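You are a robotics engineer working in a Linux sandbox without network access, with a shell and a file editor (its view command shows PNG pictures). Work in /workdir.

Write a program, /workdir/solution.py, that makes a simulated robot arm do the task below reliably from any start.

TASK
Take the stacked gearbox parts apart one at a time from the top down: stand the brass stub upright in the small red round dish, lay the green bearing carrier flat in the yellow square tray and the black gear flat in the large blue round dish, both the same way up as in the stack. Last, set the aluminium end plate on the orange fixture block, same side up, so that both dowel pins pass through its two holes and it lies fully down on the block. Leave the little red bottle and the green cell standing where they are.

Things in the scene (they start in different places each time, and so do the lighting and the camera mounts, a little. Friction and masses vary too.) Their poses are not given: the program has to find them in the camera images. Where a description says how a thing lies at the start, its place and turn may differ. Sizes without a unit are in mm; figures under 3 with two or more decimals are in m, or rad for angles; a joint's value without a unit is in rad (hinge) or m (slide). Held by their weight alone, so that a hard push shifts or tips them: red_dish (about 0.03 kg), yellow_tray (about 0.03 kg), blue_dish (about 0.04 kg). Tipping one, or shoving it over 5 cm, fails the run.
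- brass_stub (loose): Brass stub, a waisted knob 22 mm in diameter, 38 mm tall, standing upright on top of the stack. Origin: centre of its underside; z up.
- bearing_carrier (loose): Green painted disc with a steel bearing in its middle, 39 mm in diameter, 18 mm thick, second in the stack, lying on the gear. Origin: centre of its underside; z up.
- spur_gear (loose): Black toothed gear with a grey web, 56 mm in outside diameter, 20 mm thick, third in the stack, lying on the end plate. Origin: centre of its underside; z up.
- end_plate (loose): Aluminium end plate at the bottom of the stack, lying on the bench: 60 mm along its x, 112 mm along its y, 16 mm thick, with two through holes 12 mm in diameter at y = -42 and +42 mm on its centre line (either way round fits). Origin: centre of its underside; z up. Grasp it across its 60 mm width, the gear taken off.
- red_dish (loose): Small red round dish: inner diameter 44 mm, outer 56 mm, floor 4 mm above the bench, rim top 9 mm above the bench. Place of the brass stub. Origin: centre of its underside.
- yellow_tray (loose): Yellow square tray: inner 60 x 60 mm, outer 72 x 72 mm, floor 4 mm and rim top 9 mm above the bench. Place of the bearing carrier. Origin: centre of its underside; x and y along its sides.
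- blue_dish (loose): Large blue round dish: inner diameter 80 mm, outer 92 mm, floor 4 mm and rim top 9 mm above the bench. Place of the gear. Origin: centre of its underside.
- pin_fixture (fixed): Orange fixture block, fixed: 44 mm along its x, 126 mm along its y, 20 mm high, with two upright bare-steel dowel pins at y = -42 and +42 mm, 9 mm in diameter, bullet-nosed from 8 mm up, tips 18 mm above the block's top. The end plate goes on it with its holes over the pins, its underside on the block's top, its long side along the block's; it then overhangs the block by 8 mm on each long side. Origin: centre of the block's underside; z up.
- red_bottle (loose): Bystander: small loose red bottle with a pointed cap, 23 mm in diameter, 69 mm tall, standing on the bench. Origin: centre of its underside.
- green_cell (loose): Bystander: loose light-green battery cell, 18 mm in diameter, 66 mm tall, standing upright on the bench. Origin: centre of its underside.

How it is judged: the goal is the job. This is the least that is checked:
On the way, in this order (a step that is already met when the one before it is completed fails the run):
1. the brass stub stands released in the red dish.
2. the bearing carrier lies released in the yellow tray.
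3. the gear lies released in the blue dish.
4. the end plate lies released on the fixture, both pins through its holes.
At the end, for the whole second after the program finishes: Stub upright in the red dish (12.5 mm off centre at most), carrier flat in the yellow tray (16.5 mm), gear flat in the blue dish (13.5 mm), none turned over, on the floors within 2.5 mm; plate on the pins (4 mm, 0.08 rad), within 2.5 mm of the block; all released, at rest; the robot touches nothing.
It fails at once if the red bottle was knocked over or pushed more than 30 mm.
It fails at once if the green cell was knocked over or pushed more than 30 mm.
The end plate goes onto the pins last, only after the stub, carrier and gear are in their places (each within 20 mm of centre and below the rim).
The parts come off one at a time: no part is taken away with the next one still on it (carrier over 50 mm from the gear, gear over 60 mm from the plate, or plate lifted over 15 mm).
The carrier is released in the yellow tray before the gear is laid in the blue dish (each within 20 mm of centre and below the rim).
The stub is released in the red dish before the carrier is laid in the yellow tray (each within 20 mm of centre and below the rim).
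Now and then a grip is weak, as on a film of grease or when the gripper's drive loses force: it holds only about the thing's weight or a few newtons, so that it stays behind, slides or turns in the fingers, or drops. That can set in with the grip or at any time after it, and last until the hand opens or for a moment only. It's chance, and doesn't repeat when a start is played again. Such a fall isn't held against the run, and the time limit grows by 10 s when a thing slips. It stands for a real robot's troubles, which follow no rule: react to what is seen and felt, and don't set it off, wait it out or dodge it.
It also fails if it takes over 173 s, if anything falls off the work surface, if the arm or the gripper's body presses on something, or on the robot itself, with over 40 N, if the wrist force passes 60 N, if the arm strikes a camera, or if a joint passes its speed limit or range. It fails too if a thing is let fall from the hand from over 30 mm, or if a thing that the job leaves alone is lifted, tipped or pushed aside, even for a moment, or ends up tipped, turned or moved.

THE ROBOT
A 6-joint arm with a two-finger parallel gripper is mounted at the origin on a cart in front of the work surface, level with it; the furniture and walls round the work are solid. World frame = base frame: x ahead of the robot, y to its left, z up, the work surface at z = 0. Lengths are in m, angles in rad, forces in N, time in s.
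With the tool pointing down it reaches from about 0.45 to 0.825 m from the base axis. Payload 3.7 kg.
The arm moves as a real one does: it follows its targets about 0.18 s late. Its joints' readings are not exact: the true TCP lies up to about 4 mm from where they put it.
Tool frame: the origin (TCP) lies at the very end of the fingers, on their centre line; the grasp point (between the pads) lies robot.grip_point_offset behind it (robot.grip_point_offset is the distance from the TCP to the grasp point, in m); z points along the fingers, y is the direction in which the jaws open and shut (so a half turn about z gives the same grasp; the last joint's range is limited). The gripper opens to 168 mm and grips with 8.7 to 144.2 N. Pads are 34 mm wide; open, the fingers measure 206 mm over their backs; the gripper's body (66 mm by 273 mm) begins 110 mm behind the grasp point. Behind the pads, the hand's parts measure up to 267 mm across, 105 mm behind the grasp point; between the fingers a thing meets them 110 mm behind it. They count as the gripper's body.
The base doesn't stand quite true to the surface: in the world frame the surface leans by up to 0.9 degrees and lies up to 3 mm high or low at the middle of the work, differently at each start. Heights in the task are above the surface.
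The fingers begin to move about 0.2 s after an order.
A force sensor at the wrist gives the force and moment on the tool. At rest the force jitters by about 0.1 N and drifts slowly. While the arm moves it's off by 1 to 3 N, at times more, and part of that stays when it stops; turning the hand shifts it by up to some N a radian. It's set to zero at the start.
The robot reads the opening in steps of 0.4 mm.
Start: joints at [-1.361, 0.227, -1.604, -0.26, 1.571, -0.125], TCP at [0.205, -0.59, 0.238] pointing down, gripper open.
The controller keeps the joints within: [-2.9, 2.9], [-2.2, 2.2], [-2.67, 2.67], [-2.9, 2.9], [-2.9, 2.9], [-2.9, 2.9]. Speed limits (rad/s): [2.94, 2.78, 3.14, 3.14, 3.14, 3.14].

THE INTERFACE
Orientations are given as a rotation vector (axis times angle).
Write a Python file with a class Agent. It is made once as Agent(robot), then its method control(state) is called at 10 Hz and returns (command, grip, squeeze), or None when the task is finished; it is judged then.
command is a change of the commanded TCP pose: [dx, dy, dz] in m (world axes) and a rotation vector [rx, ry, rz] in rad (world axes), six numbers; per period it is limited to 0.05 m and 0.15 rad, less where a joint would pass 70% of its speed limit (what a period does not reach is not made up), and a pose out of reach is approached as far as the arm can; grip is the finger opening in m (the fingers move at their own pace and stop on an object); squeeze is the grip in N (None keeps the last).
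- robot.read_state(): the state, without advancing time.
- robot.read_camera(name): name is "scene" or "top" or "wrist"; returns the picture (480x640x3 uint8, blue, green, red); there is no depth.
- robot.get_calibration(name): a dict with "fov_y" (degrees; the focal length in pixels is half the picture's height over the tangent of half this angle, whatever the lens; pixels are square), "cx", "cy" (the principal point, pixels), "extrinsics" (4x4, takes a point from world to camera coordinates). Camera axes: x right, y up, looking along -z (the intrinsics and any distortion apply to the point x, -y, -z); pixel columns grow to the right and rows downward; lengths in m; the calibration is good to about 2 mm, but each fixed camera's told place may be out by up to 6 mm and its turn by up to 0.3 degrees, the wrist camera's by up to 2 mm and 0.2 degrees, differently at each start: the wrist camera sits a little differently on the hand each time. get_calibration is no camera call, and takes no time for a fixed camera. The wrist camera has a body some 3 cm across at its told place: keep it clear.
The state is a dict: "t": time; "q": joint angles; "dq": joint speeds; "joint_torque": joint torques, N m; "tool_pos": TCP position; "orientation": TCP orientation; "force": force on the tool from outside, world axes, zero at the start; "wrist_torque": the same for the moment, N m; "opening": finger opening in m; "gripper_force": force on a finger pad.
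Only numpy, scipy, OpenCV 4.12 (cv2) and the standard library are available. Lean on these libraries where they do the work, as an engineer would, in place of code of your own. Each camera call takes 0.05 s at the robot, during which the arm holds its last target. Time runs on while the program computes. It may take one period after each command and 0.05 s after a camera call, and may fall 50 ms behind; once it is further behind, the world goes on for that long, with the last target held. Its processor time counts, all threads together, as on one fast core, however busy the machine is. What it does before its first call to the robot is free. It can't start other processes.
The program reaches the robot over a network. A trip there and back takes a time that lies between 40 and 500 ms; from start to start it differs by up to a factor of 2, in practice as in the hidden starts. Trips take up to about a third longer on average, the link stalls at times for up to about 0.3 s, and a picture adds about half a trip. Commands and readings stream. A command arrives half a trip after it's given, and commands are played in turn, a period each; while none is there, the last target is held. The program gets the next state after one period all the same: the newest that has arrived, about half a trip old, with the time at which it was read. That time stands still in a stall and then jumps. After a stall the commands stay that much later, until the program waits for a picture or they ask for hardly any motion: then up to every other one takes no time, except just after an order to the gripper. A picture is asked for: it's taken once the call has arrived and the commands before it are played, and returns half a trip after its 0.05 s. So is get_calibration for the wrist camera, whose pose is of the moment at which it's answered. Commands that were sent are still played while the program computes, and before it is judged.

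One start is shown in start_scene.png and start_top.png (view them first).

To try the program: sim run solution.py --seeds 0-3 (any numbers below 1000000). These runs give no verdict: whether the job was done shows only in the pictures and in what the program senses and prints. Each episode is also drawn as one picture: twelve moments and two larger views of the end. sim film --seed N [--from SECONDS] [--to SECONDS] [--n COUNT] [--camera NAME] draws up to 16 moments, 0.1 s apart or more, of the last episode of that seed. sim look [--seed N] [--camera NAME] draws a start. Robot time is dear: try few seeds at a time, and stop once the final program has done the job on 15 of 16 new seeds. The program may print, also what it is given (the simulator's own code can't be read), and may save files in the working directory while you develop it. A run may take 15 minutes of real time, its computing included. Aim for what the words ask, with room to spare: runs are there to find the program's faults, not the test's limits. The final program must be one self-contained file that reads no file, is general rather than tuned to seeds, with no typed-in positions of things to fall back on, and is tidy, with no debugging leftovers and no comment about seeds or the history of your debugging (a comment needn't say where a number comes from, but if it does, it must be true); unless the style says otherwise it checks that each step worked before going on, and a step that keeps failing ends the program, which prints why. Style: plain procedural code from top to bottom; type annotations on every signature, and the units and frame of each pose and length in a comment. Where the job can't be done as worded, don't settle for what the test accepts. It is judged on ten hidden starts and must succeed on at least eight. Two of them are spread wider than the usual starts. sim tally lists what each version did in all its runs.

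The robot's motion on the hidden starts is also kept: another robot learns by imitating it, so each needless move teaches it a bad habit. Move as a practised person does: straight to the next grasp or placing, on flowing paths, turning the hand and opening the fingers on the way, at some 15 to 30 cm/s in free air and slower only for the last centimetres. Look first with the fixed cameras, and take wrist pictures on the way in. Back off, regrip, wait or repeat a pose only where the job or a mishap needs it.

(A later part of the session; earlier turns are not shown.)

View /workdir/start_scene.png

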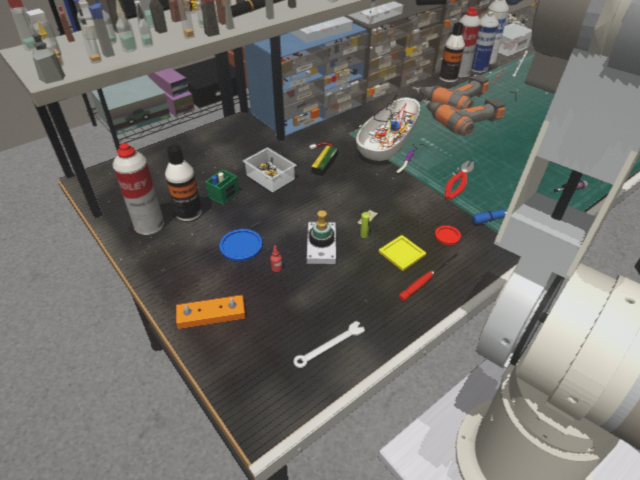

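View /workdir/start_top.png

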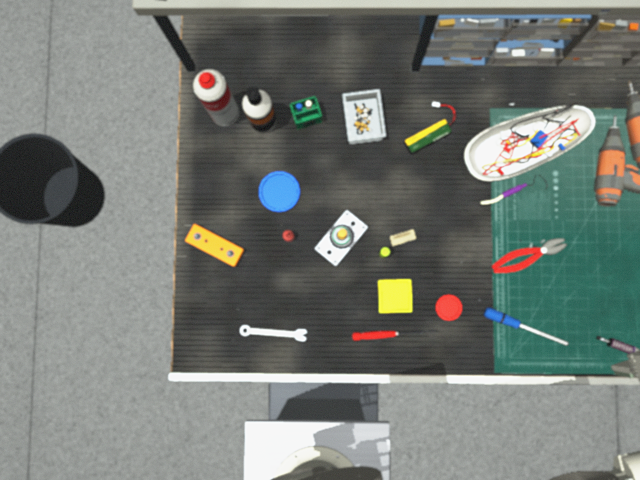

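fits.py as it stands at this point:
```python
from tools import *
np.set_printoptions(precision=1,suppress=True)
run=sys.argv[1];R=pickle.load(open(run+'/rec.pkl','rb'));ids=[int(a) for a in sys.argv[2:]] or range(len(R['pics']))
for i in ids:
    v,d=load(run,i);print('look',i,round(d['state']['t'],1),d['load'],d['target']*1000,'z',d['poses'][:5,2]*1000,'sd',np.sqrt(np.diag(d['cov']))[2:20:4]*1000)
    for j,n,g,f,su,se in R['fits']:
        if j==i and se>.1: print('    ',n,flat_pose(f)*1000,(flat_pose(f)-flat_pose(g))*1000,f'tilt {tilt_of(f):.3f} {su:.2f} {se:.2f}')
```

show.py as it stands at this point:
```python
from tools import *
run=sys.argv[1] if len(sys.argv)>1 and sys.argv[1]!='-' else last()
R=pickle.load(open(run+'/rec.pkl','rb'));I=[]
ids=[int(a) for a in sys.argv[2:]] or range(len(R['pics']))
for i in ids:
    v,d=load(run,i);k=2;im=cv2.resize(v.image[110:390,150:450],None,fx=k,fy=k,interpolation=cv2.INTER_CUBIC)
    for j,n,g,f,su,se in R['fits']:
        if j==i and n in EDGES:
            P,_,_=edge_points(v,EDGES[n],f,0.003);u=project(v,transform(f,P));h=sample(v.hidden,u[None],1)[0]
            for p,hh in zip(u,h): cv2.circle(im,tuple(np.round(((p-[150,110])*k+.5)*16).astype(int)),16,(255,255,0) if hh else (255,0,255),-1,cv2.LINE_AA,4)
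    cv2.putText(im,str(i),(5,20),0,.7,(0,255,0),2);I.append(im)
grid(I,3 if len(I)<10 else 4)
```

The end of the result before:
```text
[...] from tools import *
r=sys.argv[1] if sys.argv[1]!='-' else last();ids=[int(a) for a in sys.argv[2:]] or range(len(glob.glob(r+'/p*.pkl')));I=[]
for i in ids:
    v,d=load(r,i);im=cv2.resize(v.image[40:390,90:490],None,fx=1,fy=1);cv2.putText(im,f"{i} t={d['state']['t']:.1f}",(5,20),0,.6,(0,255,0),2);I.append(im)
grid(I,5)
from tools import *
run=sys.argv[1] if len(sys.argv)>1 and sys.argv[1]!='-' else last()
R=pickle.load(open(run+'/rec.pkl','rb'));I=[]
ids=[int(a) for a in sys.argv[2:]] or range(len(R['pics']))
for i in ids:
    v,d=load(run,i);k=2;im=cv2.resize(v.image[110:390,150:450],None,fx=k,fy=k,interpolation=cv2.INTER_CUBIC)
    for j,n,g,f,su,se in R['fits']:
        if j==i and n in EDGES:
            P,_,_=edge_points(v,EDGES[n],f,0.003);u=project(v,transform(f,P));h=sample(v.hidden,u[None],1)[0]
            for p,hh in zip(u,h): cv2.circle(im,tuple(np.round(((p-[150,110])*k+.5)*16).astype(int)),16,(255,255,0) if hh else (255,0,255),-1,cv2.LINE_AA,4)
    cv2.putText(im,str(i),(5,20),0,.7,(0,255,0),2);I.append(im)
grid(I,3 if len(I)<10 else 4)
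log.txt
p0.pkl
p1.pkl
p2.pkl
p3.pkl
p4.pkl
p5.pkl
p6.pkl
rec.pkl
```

```bash
cd /workdir && grep -n -i 'stub' src/b_vision.py src/c_world.py src/a_head.py; sed -n '/^def find_part/,/^# ---/p' solution.py; python3 fits.py d/run_f7e4bf | cut -c1-170 | grep -i stub | tail -40; sim film --seed 109 --from 46.5 --to 47.6 --n 4 --camera wrist; python3 show.py d/run_f7e4bf 3 4 5 6
```

```text
src/b_vision.py:168:        stub_tops = cv2.blur(colour_map(view, "brass", 0.085), (5, 5)) > 0.5
src/b_vision.py:169:        allowed &= cv2.dilate(stub_tops.astype(np.uint8), np.ones((9, 9))) > 0
src/b_vision.py:214:    "stub": [Edge("yellow", (0.0194,), 0.036, 0.0005, 0.0013)],
src/b_vision.py:351:# The stub's foot, waist and knob, each as (diameter, bottom, top) in m, own frame.
src/b_vision.py:352:STUB_SECTIONS = ((0.022, 0.0, 0.013), (0.0164, 0.013, 0.031), (0.0194, 0.031, 0.038))
src/b_vision.py:353:STUB_HULLS = [corners(Shape((diameter,), top - bottom)) + [0, 0, bottom]
src/b_vision.py:354:              for diameter, bottom, top in STUB_SECTIONS]
src/b_vision.py:357:def stub_overlap(view: View, patch: Array, frame: Array) -> tuple[float, Array]:
src/b_vision.py:358:    """How well a stub at `frame` (m, world) covers a patch of the picture (intersection over union)
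src/b_vision.py:361:    for hull in STUB_HULLS:
src/b_vision.py:371:def match_stub(view: View, patch: Array, ground: float) -> tuple[float, Array]:
src/b_vision.py:372:    """The overlap and frame (m, world) of the stub, upright or lying on ground at that height (m,
src/b_vision.py:374:    shape = SHAPES["stub"]
src/b_vision.py:375:    options = [(Rotation.identity(), shape.height / 2)]  # with the height (m) of the stub's middle
src/b_vision.py:384:            overlap, miss = stub_overlap(view, patch, frame)
src/c_world.py:6:STACK_LEVELS = {"stub": 0.054, "carrier": 0.036, "gear": 0.016}  # m above the plate's underside
src/c_world.py:172:def find_stub(job: Job, view: View) -> Array | None:
src/c_world.py:173:    """The frame (m, world) of the stub, upright or lying, wherever it is in a wrist picture."""
src/c_world.py:184:            if rest_height(job, "stub", place) > ground - 0.005:
src/c_world.py:189:            overlap, frame = match_stub(view, patch, rest_height(job, "stub", place))
src/c_world.py:198:    if part == "stub":
src/c_world.py:199:        return find_stub(job, view)
src/a_head.py:32:    "stub": Shape((0.022,), 0.038),
def find_part(job: Job, view: View, part: str, reach: float) -> Array | None:
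    """The frame (m, world) of a part that may have fallen up to `reach` (m) from where it is
    believed to be; None if it isn't seen, or a flat part isn't seen top up."""
    if part == "stub":
        return find_stub(job, view)
    pose = flat_pose(frame_for(job, part))
    bench = bench_height(job, pose)
    turns = np.arange(-7, 8) * 0.08 if part == "plate" else [0.0]
    guesses = [flat_frame(np.array([*pose[:2], bench + level, pose[3] + turn]))
               for level, turn in product((0.004, 0.026), turns)]
    start = best_start(view, EDGES[part], guesses, min(reach, 0.11) if part == "plate" else reach)
    fit = refit(view, EDGES[part], start, 0.003)
    flat = part != "plate" and fit.support > 0.85
    if not flat:  # it may lean on something
        fit = refit(view, EDGES[part], start, 0.3)
    if fit.support < 0.6 or fit.seen < 0.4:
        return None
    if not flat:
        return fit.frame
    # A disc's size tells its distance only roughly, so it's put on the ground along the line of sight.
    sight = view.frame[:3, 3] - fit.frame[:3, 3]
    rises = np.arange(-6, 7) * 0.001  # m
    places = fit.frame[:3, 3] + np.outer(rises, sight / sight[2])
    misfits = np.abs([rest_height(job, part, place) - place[2] for place in places])
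    return flat_frame(np.append(places[np.argmin(misfits)], 0.0)) if misfits.min() < 0.001 else fit.frame


# ---------------------------------------------------------------- moving
     stub [ 556.8 -198.4   58.  1593.1] [-3.2 -0.3 -0.   0.9] tilt 0.002 0.95 0.95
picture: /workdir/pics/part_2_109.png
```

View /workdir/pics/part_2_109.png

View /workdir/m.png

```bash
cd /workdir && sed -n 348,395p src/b_vision.py; sed -n 150,195p src/c_world.py; cat tools.py src/z_dev.py; grep -n 'FINGER_' src/a_head.py
```

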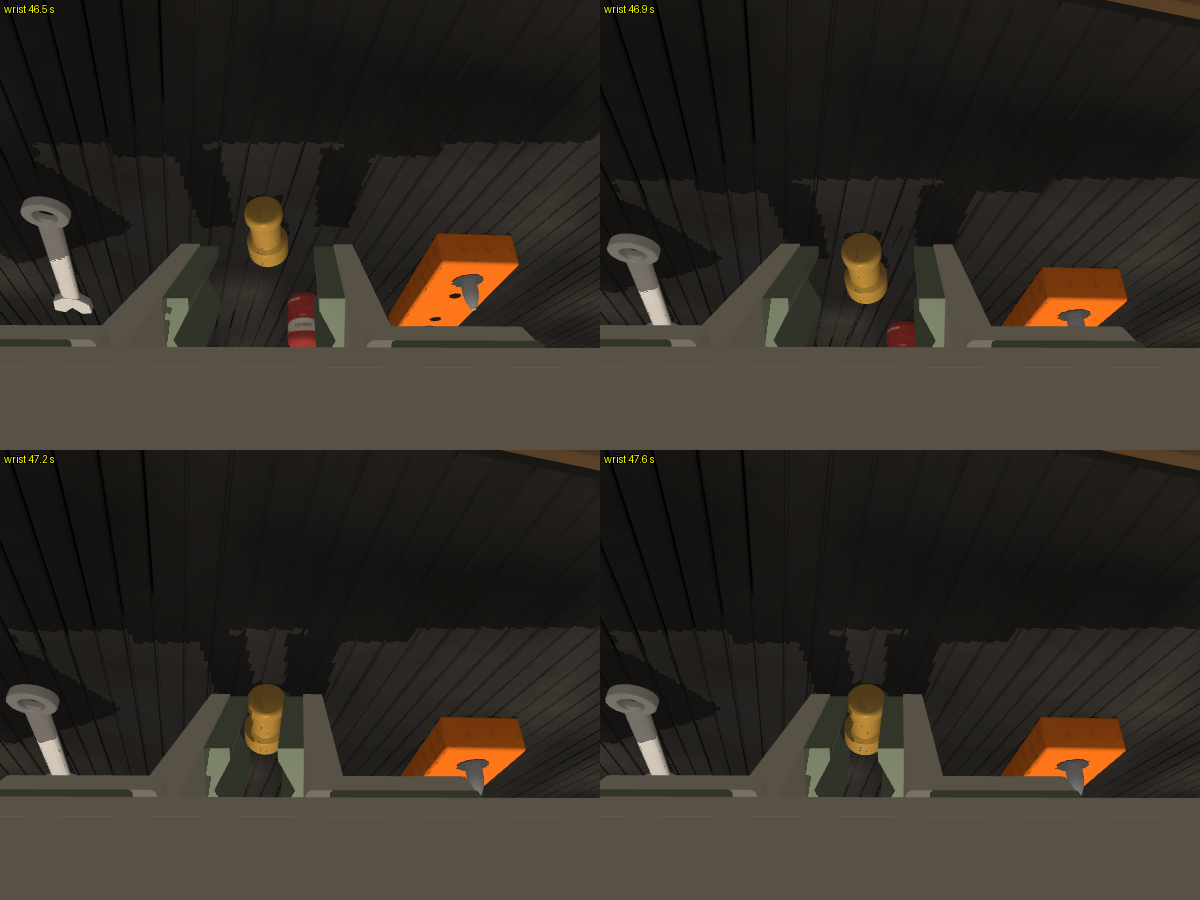

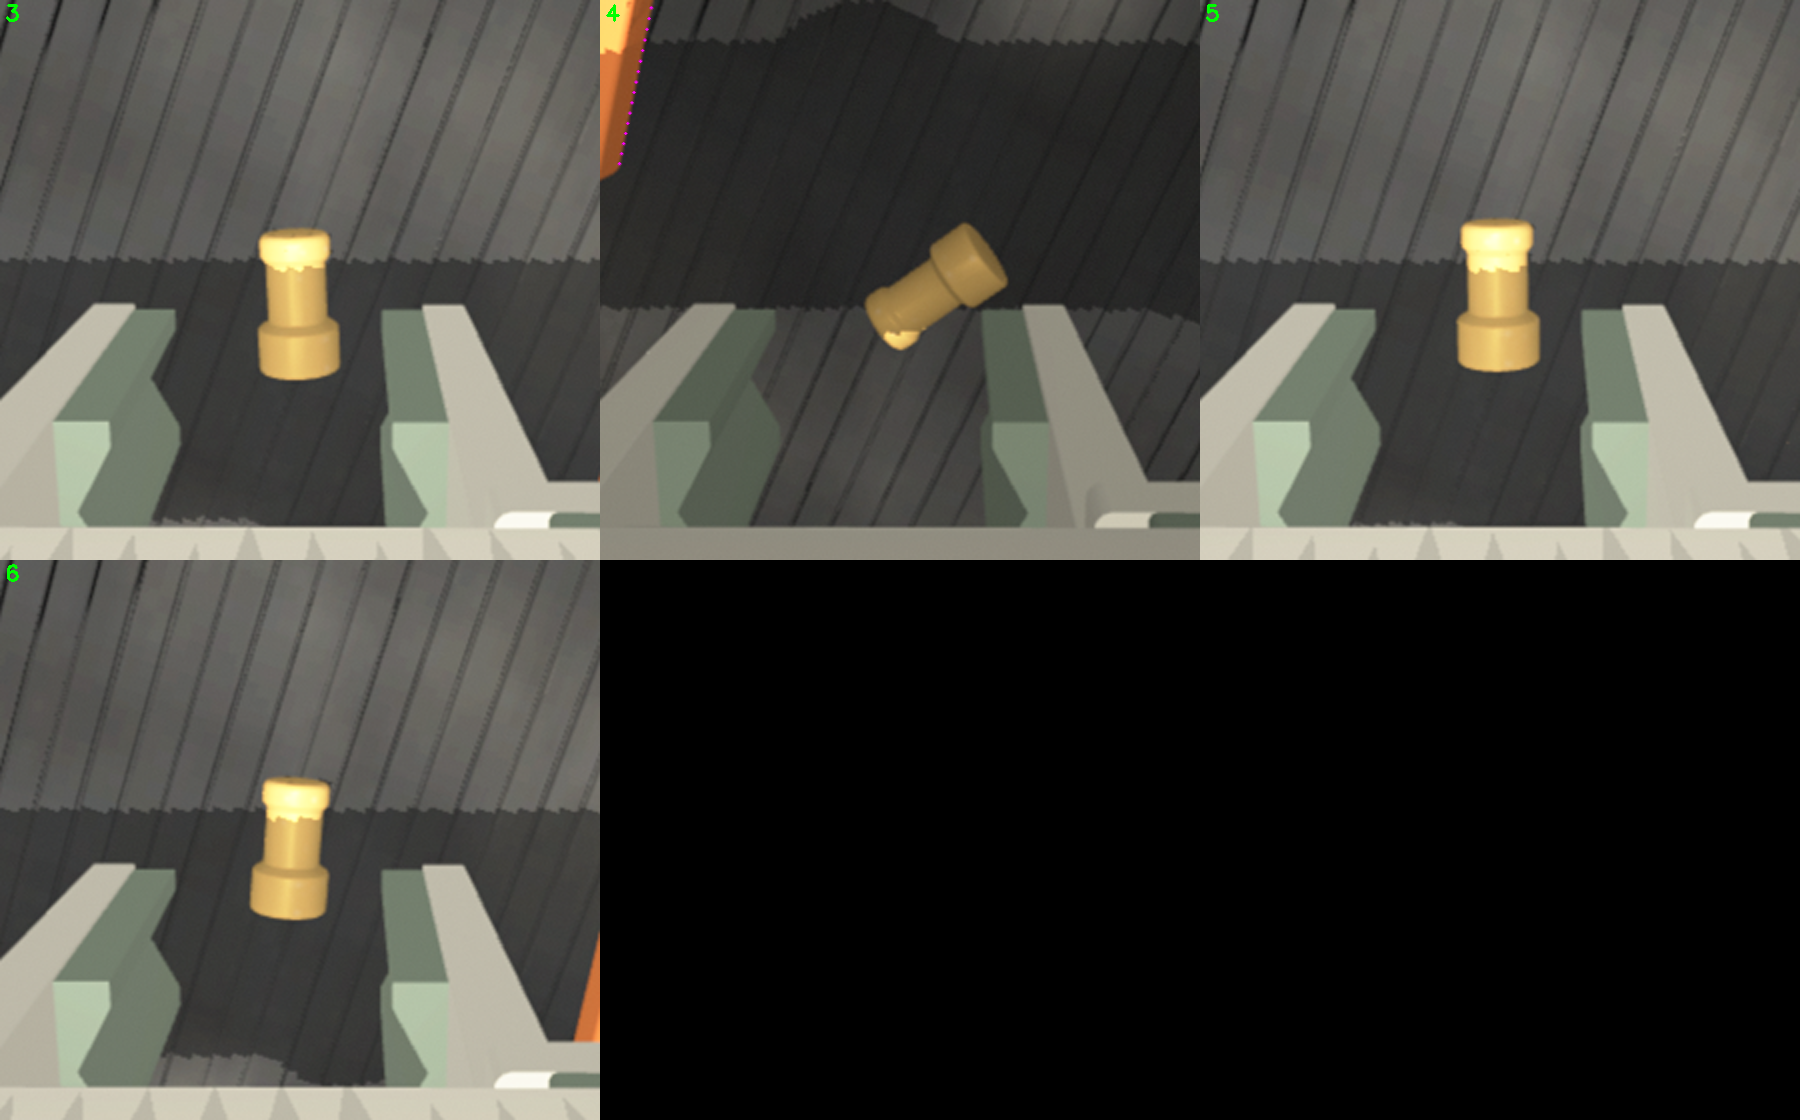

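```text
    return view.frame[:3, 3] + ray * (height - view.frame[2, 3]) / ray[2]


# The stub's foot, waist and knob, each as (diameter, bottom, top) in m, own frame.
STUB_SECTIONS = ((0.022, 0.0, 0.013), (0.0164, 0.013, 0.031), (0.0194, 0.031, 0.038))
STUB_HULLS = [corners(Shape((diameter,), top - bottom)) + [0, 0, bottom]
              for diameter, bottom, top in STUB_SECTIONS]


def stub_overlap(view: View, patch: Array, frame: Array) -> tuple[float, Array]:
    """How well a stub at `frame` (m, world) covers a patch of the picture (intersection over union)
    and the px (column, row) from the middle of its silhouette to the middle of the patch."""
    drawn = np.zeros_like(patch)
    for hull in STUB_HULLS:
        pixels = np.round(16 * project(view, transform(frame, hull))).astype(np.int32)
        cv2.fillConvexPoly(drawn, cv2.convexHull(pixels), 1, shift=4)
    drawn[view.hidden > 0] = 0
    if not drawn.any():
        return 0.0, np.zeros(2)
    middles = [cv2.findNonZero(mask).mean(axis=(0, 1)) for mask in (patch, drawn)]
    return cv2.countNonZero(drawn & patch) / cv2.countNonZero(drawn | patch), middles[0] - middles[1]


def match_stub(view: View, patch: Array, ground: float) -> tuple[float, Array]:
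    """The overlap and frame (m, world) of the stub, upright or lying on ground at that height (m,
    world), that best explains a patch of the picture."""
    shape = SHAPES["stub"]
    options = [(Rotation.identity(), shape.height / 2)]  # with the height (m) of the stub's middle
    options += [(Rotation.from_euler("ZY", [yaw, np.pi / 2]), 0.0105)
                for yaw in np.linspace(0, 2 * np.pi, 60, endpoint=False)]
    overlaps, frames = [], []
    for rotation, height in options:
        pixel = cv2.findNonZero(patch).mean(axis=(0, 1))
        for _ in range(2):
            middle = point_at_height(view, pixel, ground + height)
            frame = frame_of(middle - rotation.apply([0, 0, shape.height / 2]), rotation)
            overlap, miss = stub_overlap(view, patch, frame)
            pixel = pixel + miss
        overlaps.append(overlap)
        frames.append(frame)
    return max(overlaps), frames[np.argmax(overlaps)]
    """Corrects the map by the things that show well in a wrist picture, but for one already done."""
    for name in MAPPED:
        column, row = project(view, frame_for(job, name)[:3, 3])
        in_view = 40 < column < view.image.shape[1] - 40 and 20 < row < HAND_ROW - 20
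        if in_view and name not in (done, job.load, *job.moved):
            update_map(job, view, name, False)


def rest_height(job: Job, part: str, place: Array) -> float:
    """The height (m, world) on which a round part would rest flat at `place` (m, world x and y)."""
    points = place[:2] + np.vstack([[0.0, 0.0], 0.7 * outline(SHAPES[part].size, 0.01)[0]])
    heights = [bench_height(job, place)]
    for name in {"red dish", "tray", "blue dish", "fixture", "plate", "gear", "carrier"} - {part}:
        pose = flat_pose(frame_for(job, name))
        gaps = gap_to(SHAPES[name].size, pose[3], points - pose[:2])
        if name in ("red dish", "tray", "blue dish") and gaps.max() < -RIM_WIDTH:
            heights.append(pose[2] + DISH_FLOOR)
        elif gaps.min() < 0:
            heights.append(pose[2] + (BLOCK_TOP if name == "fixture" else SHAPES[name].height))
    return max(heights)


def find_stub(job: Job, view: View) -> Array | None:
    """The frame (m, world) of the stub, upright or lying, wherever it is in a wrist picture."""
    for name in ("tray", "fixture"):  # their colours are close to that of brass
        hide(view, transform(frame_for(job, name), corners(SHAPES[name])))
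    mask = (colour_mask(view.image, "brass") * (view.hidden == 0)).astype(np.uint8)
    mask = cv2.morphologyEx(mask, cv2.MORPH_CLOSE, np.ones((3, 3)))
    count, labels, stats, middles = cv2.connectedComponentsWithStats(mask)
    best_overlap, best_frame = 0.62, None
    for label in range(1, count):
        for level in (0.054, 0.036, 0.016, 0.0):  # m above the bench: a line of sight meets these in turn
            ground = bench_height(job, job.target) + level
            place = point_at_height(view, middles[label], ground + 0.014)
            if rest_height(job, "stub", place) > ground - 0.005:
                break
        area = stats[label, cv2.CC_STAT_AREA] * (np.linalg.norm(place - view.frame[:3, 3]) / view.focal) ** 2
        if 250e-6 < area < 1200e-6:  # m^2
            patch = (labels == label).astype(np.uint8)
            overlap, frame = match_stub(view, patch, rest_height(job, "stub", place))
            if overlap > best_overlap:
                best_overlap, best_frame = overlap, frame
    return best_frame


def find_part(job: Job, view: View, part: str, reach: float) -> Array | None:
import sys,pickle,time
exec(open('solution.py').read())
np.set_printoptions(precision=4,suppress=True,linewidth=200)
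def overlay(view,edges,frame,n=5,size=500):
    P,N,_=edge_points(view,edges,frame,0.0025);u=project(view,transform(frame,P))
    c=(u.max(0)+u.min(0))/2;k=size/((u.max(0)-u.min(0)).max()+24)
    M=np.array([[k,0,size/2-k*c[0]],[0,k,size/2-k*c[1]]])
    im=cv2.warpAffine(view.image,M,(size,size),flags=cv2.INTER_CUBIC)
    h=sample(view.hidden,u[None],1)[0]
    for p,hh in zip(u,h): cv2.circle(im,tuple(np.round((k*(p-c)+size/2)*16).astype(int)),20,(255,255,0) if hh else (255,0,255),-1,cv2.LINE_AA,4)
    return im
def grid(I,n,name='m.png'):
    I=list(I)+[np.zeros_like(I[0])]*(-len(I)%n)
    cv2.imwrite(name,np.vstack([np.hstack(I[k:k+n]) for k in range(0,len(I),n)]))
import glob,os
def last(): return sorted(glob.glob('d/run_*'),key=os.path.getmtime)[-1]
def load(run,i):
    d=pickle.load(open(f'{run}/p{i}.pkl','rb'));return View(d['image'],d['focal'],d['centre'],d['frame'],d['hidden']),d


import pickle, time, os, traceback
np.set_printoptions(precision=1,suppress=True,linewidth=200)
REC=dict(log=[],pics=[],fits=[]); TAG='d/run_'+os.urandom(3).hex(); JOB=[None]
def P(*a): print(f"[{JOB[0].state['t']:5.1f}]",*a)
def _name(e):
    return next((k for k,v in EDGES.items() if v[0] is e[0]),'?')
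_fit=fit_edges
def fit_edges(view,edges,guess,*a,**k):
    f=_fit(view,edges,guess,*a,**k)
    REC['fits'].append((len(REC['pics'])-1,_name(edges),guess,f.frame,f.support,f.seen))
    if VERBOSE and REC['pics'] and f.seen>.1: P('   fit',_name(edges),(flat_pose(f.frame)-flat_pose(guess))*1000,'sd',np.sqrt(np.diag(f.covariance))[:3]*1000,f'tilt {tilt_of(f.frame):.3f} sup {f.support:.2f} seen {f.seen:.2f}')
    return f
_look=look
def look(job,*a,**k):
    v=yield from _look(job,*a,**k)
    REC['pics'].append(job.state['t'])
    pickle.dump(dict(image=v.image,focal=v.focal,centre=v.centre,frame=v.frame,hidden=v.hidden.copy(),state=job.state,poses=job.poses.copy(),cov=job.covariance.copy(),moved=dict(job.moved),load=job.load,load_frame=getattr(job,'load_frame',None),target=job.target,mount=job.mount),open(f"{TAG}/p{len(REC['pics'])-1}.pkl",'wb'))
    if VERBOSE: P('look',len(REC['pics'])-1,job.load,job.target*1000,'miss',(job.state['tool_pos']-job.target[:3])*1000)
    return v
_lower=lower
def lower(job,goal,lv,uc,*a,**k):
    f0=job.state['force'].copy()
    r=yield from _lower(job,goal,lv,uc,*a,**k)
    if uc or r: P('lower',job.load,'touch',r,f"meas-goal {1000*(job.state['tool_pos'][2]-goal[2]):.1f} cmd-goal {1000*(job.target[2]-goal[2]):.1f}",job.state['force']-f0)
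    return r
_A=Agent
class Agent(_A):
    def control(self,state):
        if JOB[0] is None: os.makedirs(TAG,exist_ok=True); print(TAG); self.f=open(TAG+'/log.txt','w',buffering=1)
        JOB[0]=j=self.job
        try: c=super().control(state)
        except Exception: traceback.print_exc(); print(traceback.format_exc()); c=None
        if c is not None: self.f.write(' '.join(f'{x:.5f}' for x in [state['t'],*j.target,*state['tool_pos'],*state['force'],state['opening'],state['gripper_force'],j.opening,j.squeeze,len(REC['pics']),list(SHAPES).index(j.load) if j.load else -1,*state['wrist_torque']])+'\n')
        else: pickle.dump(REC,open(TAG+'/rec.pkl','wb'))
        return c
```

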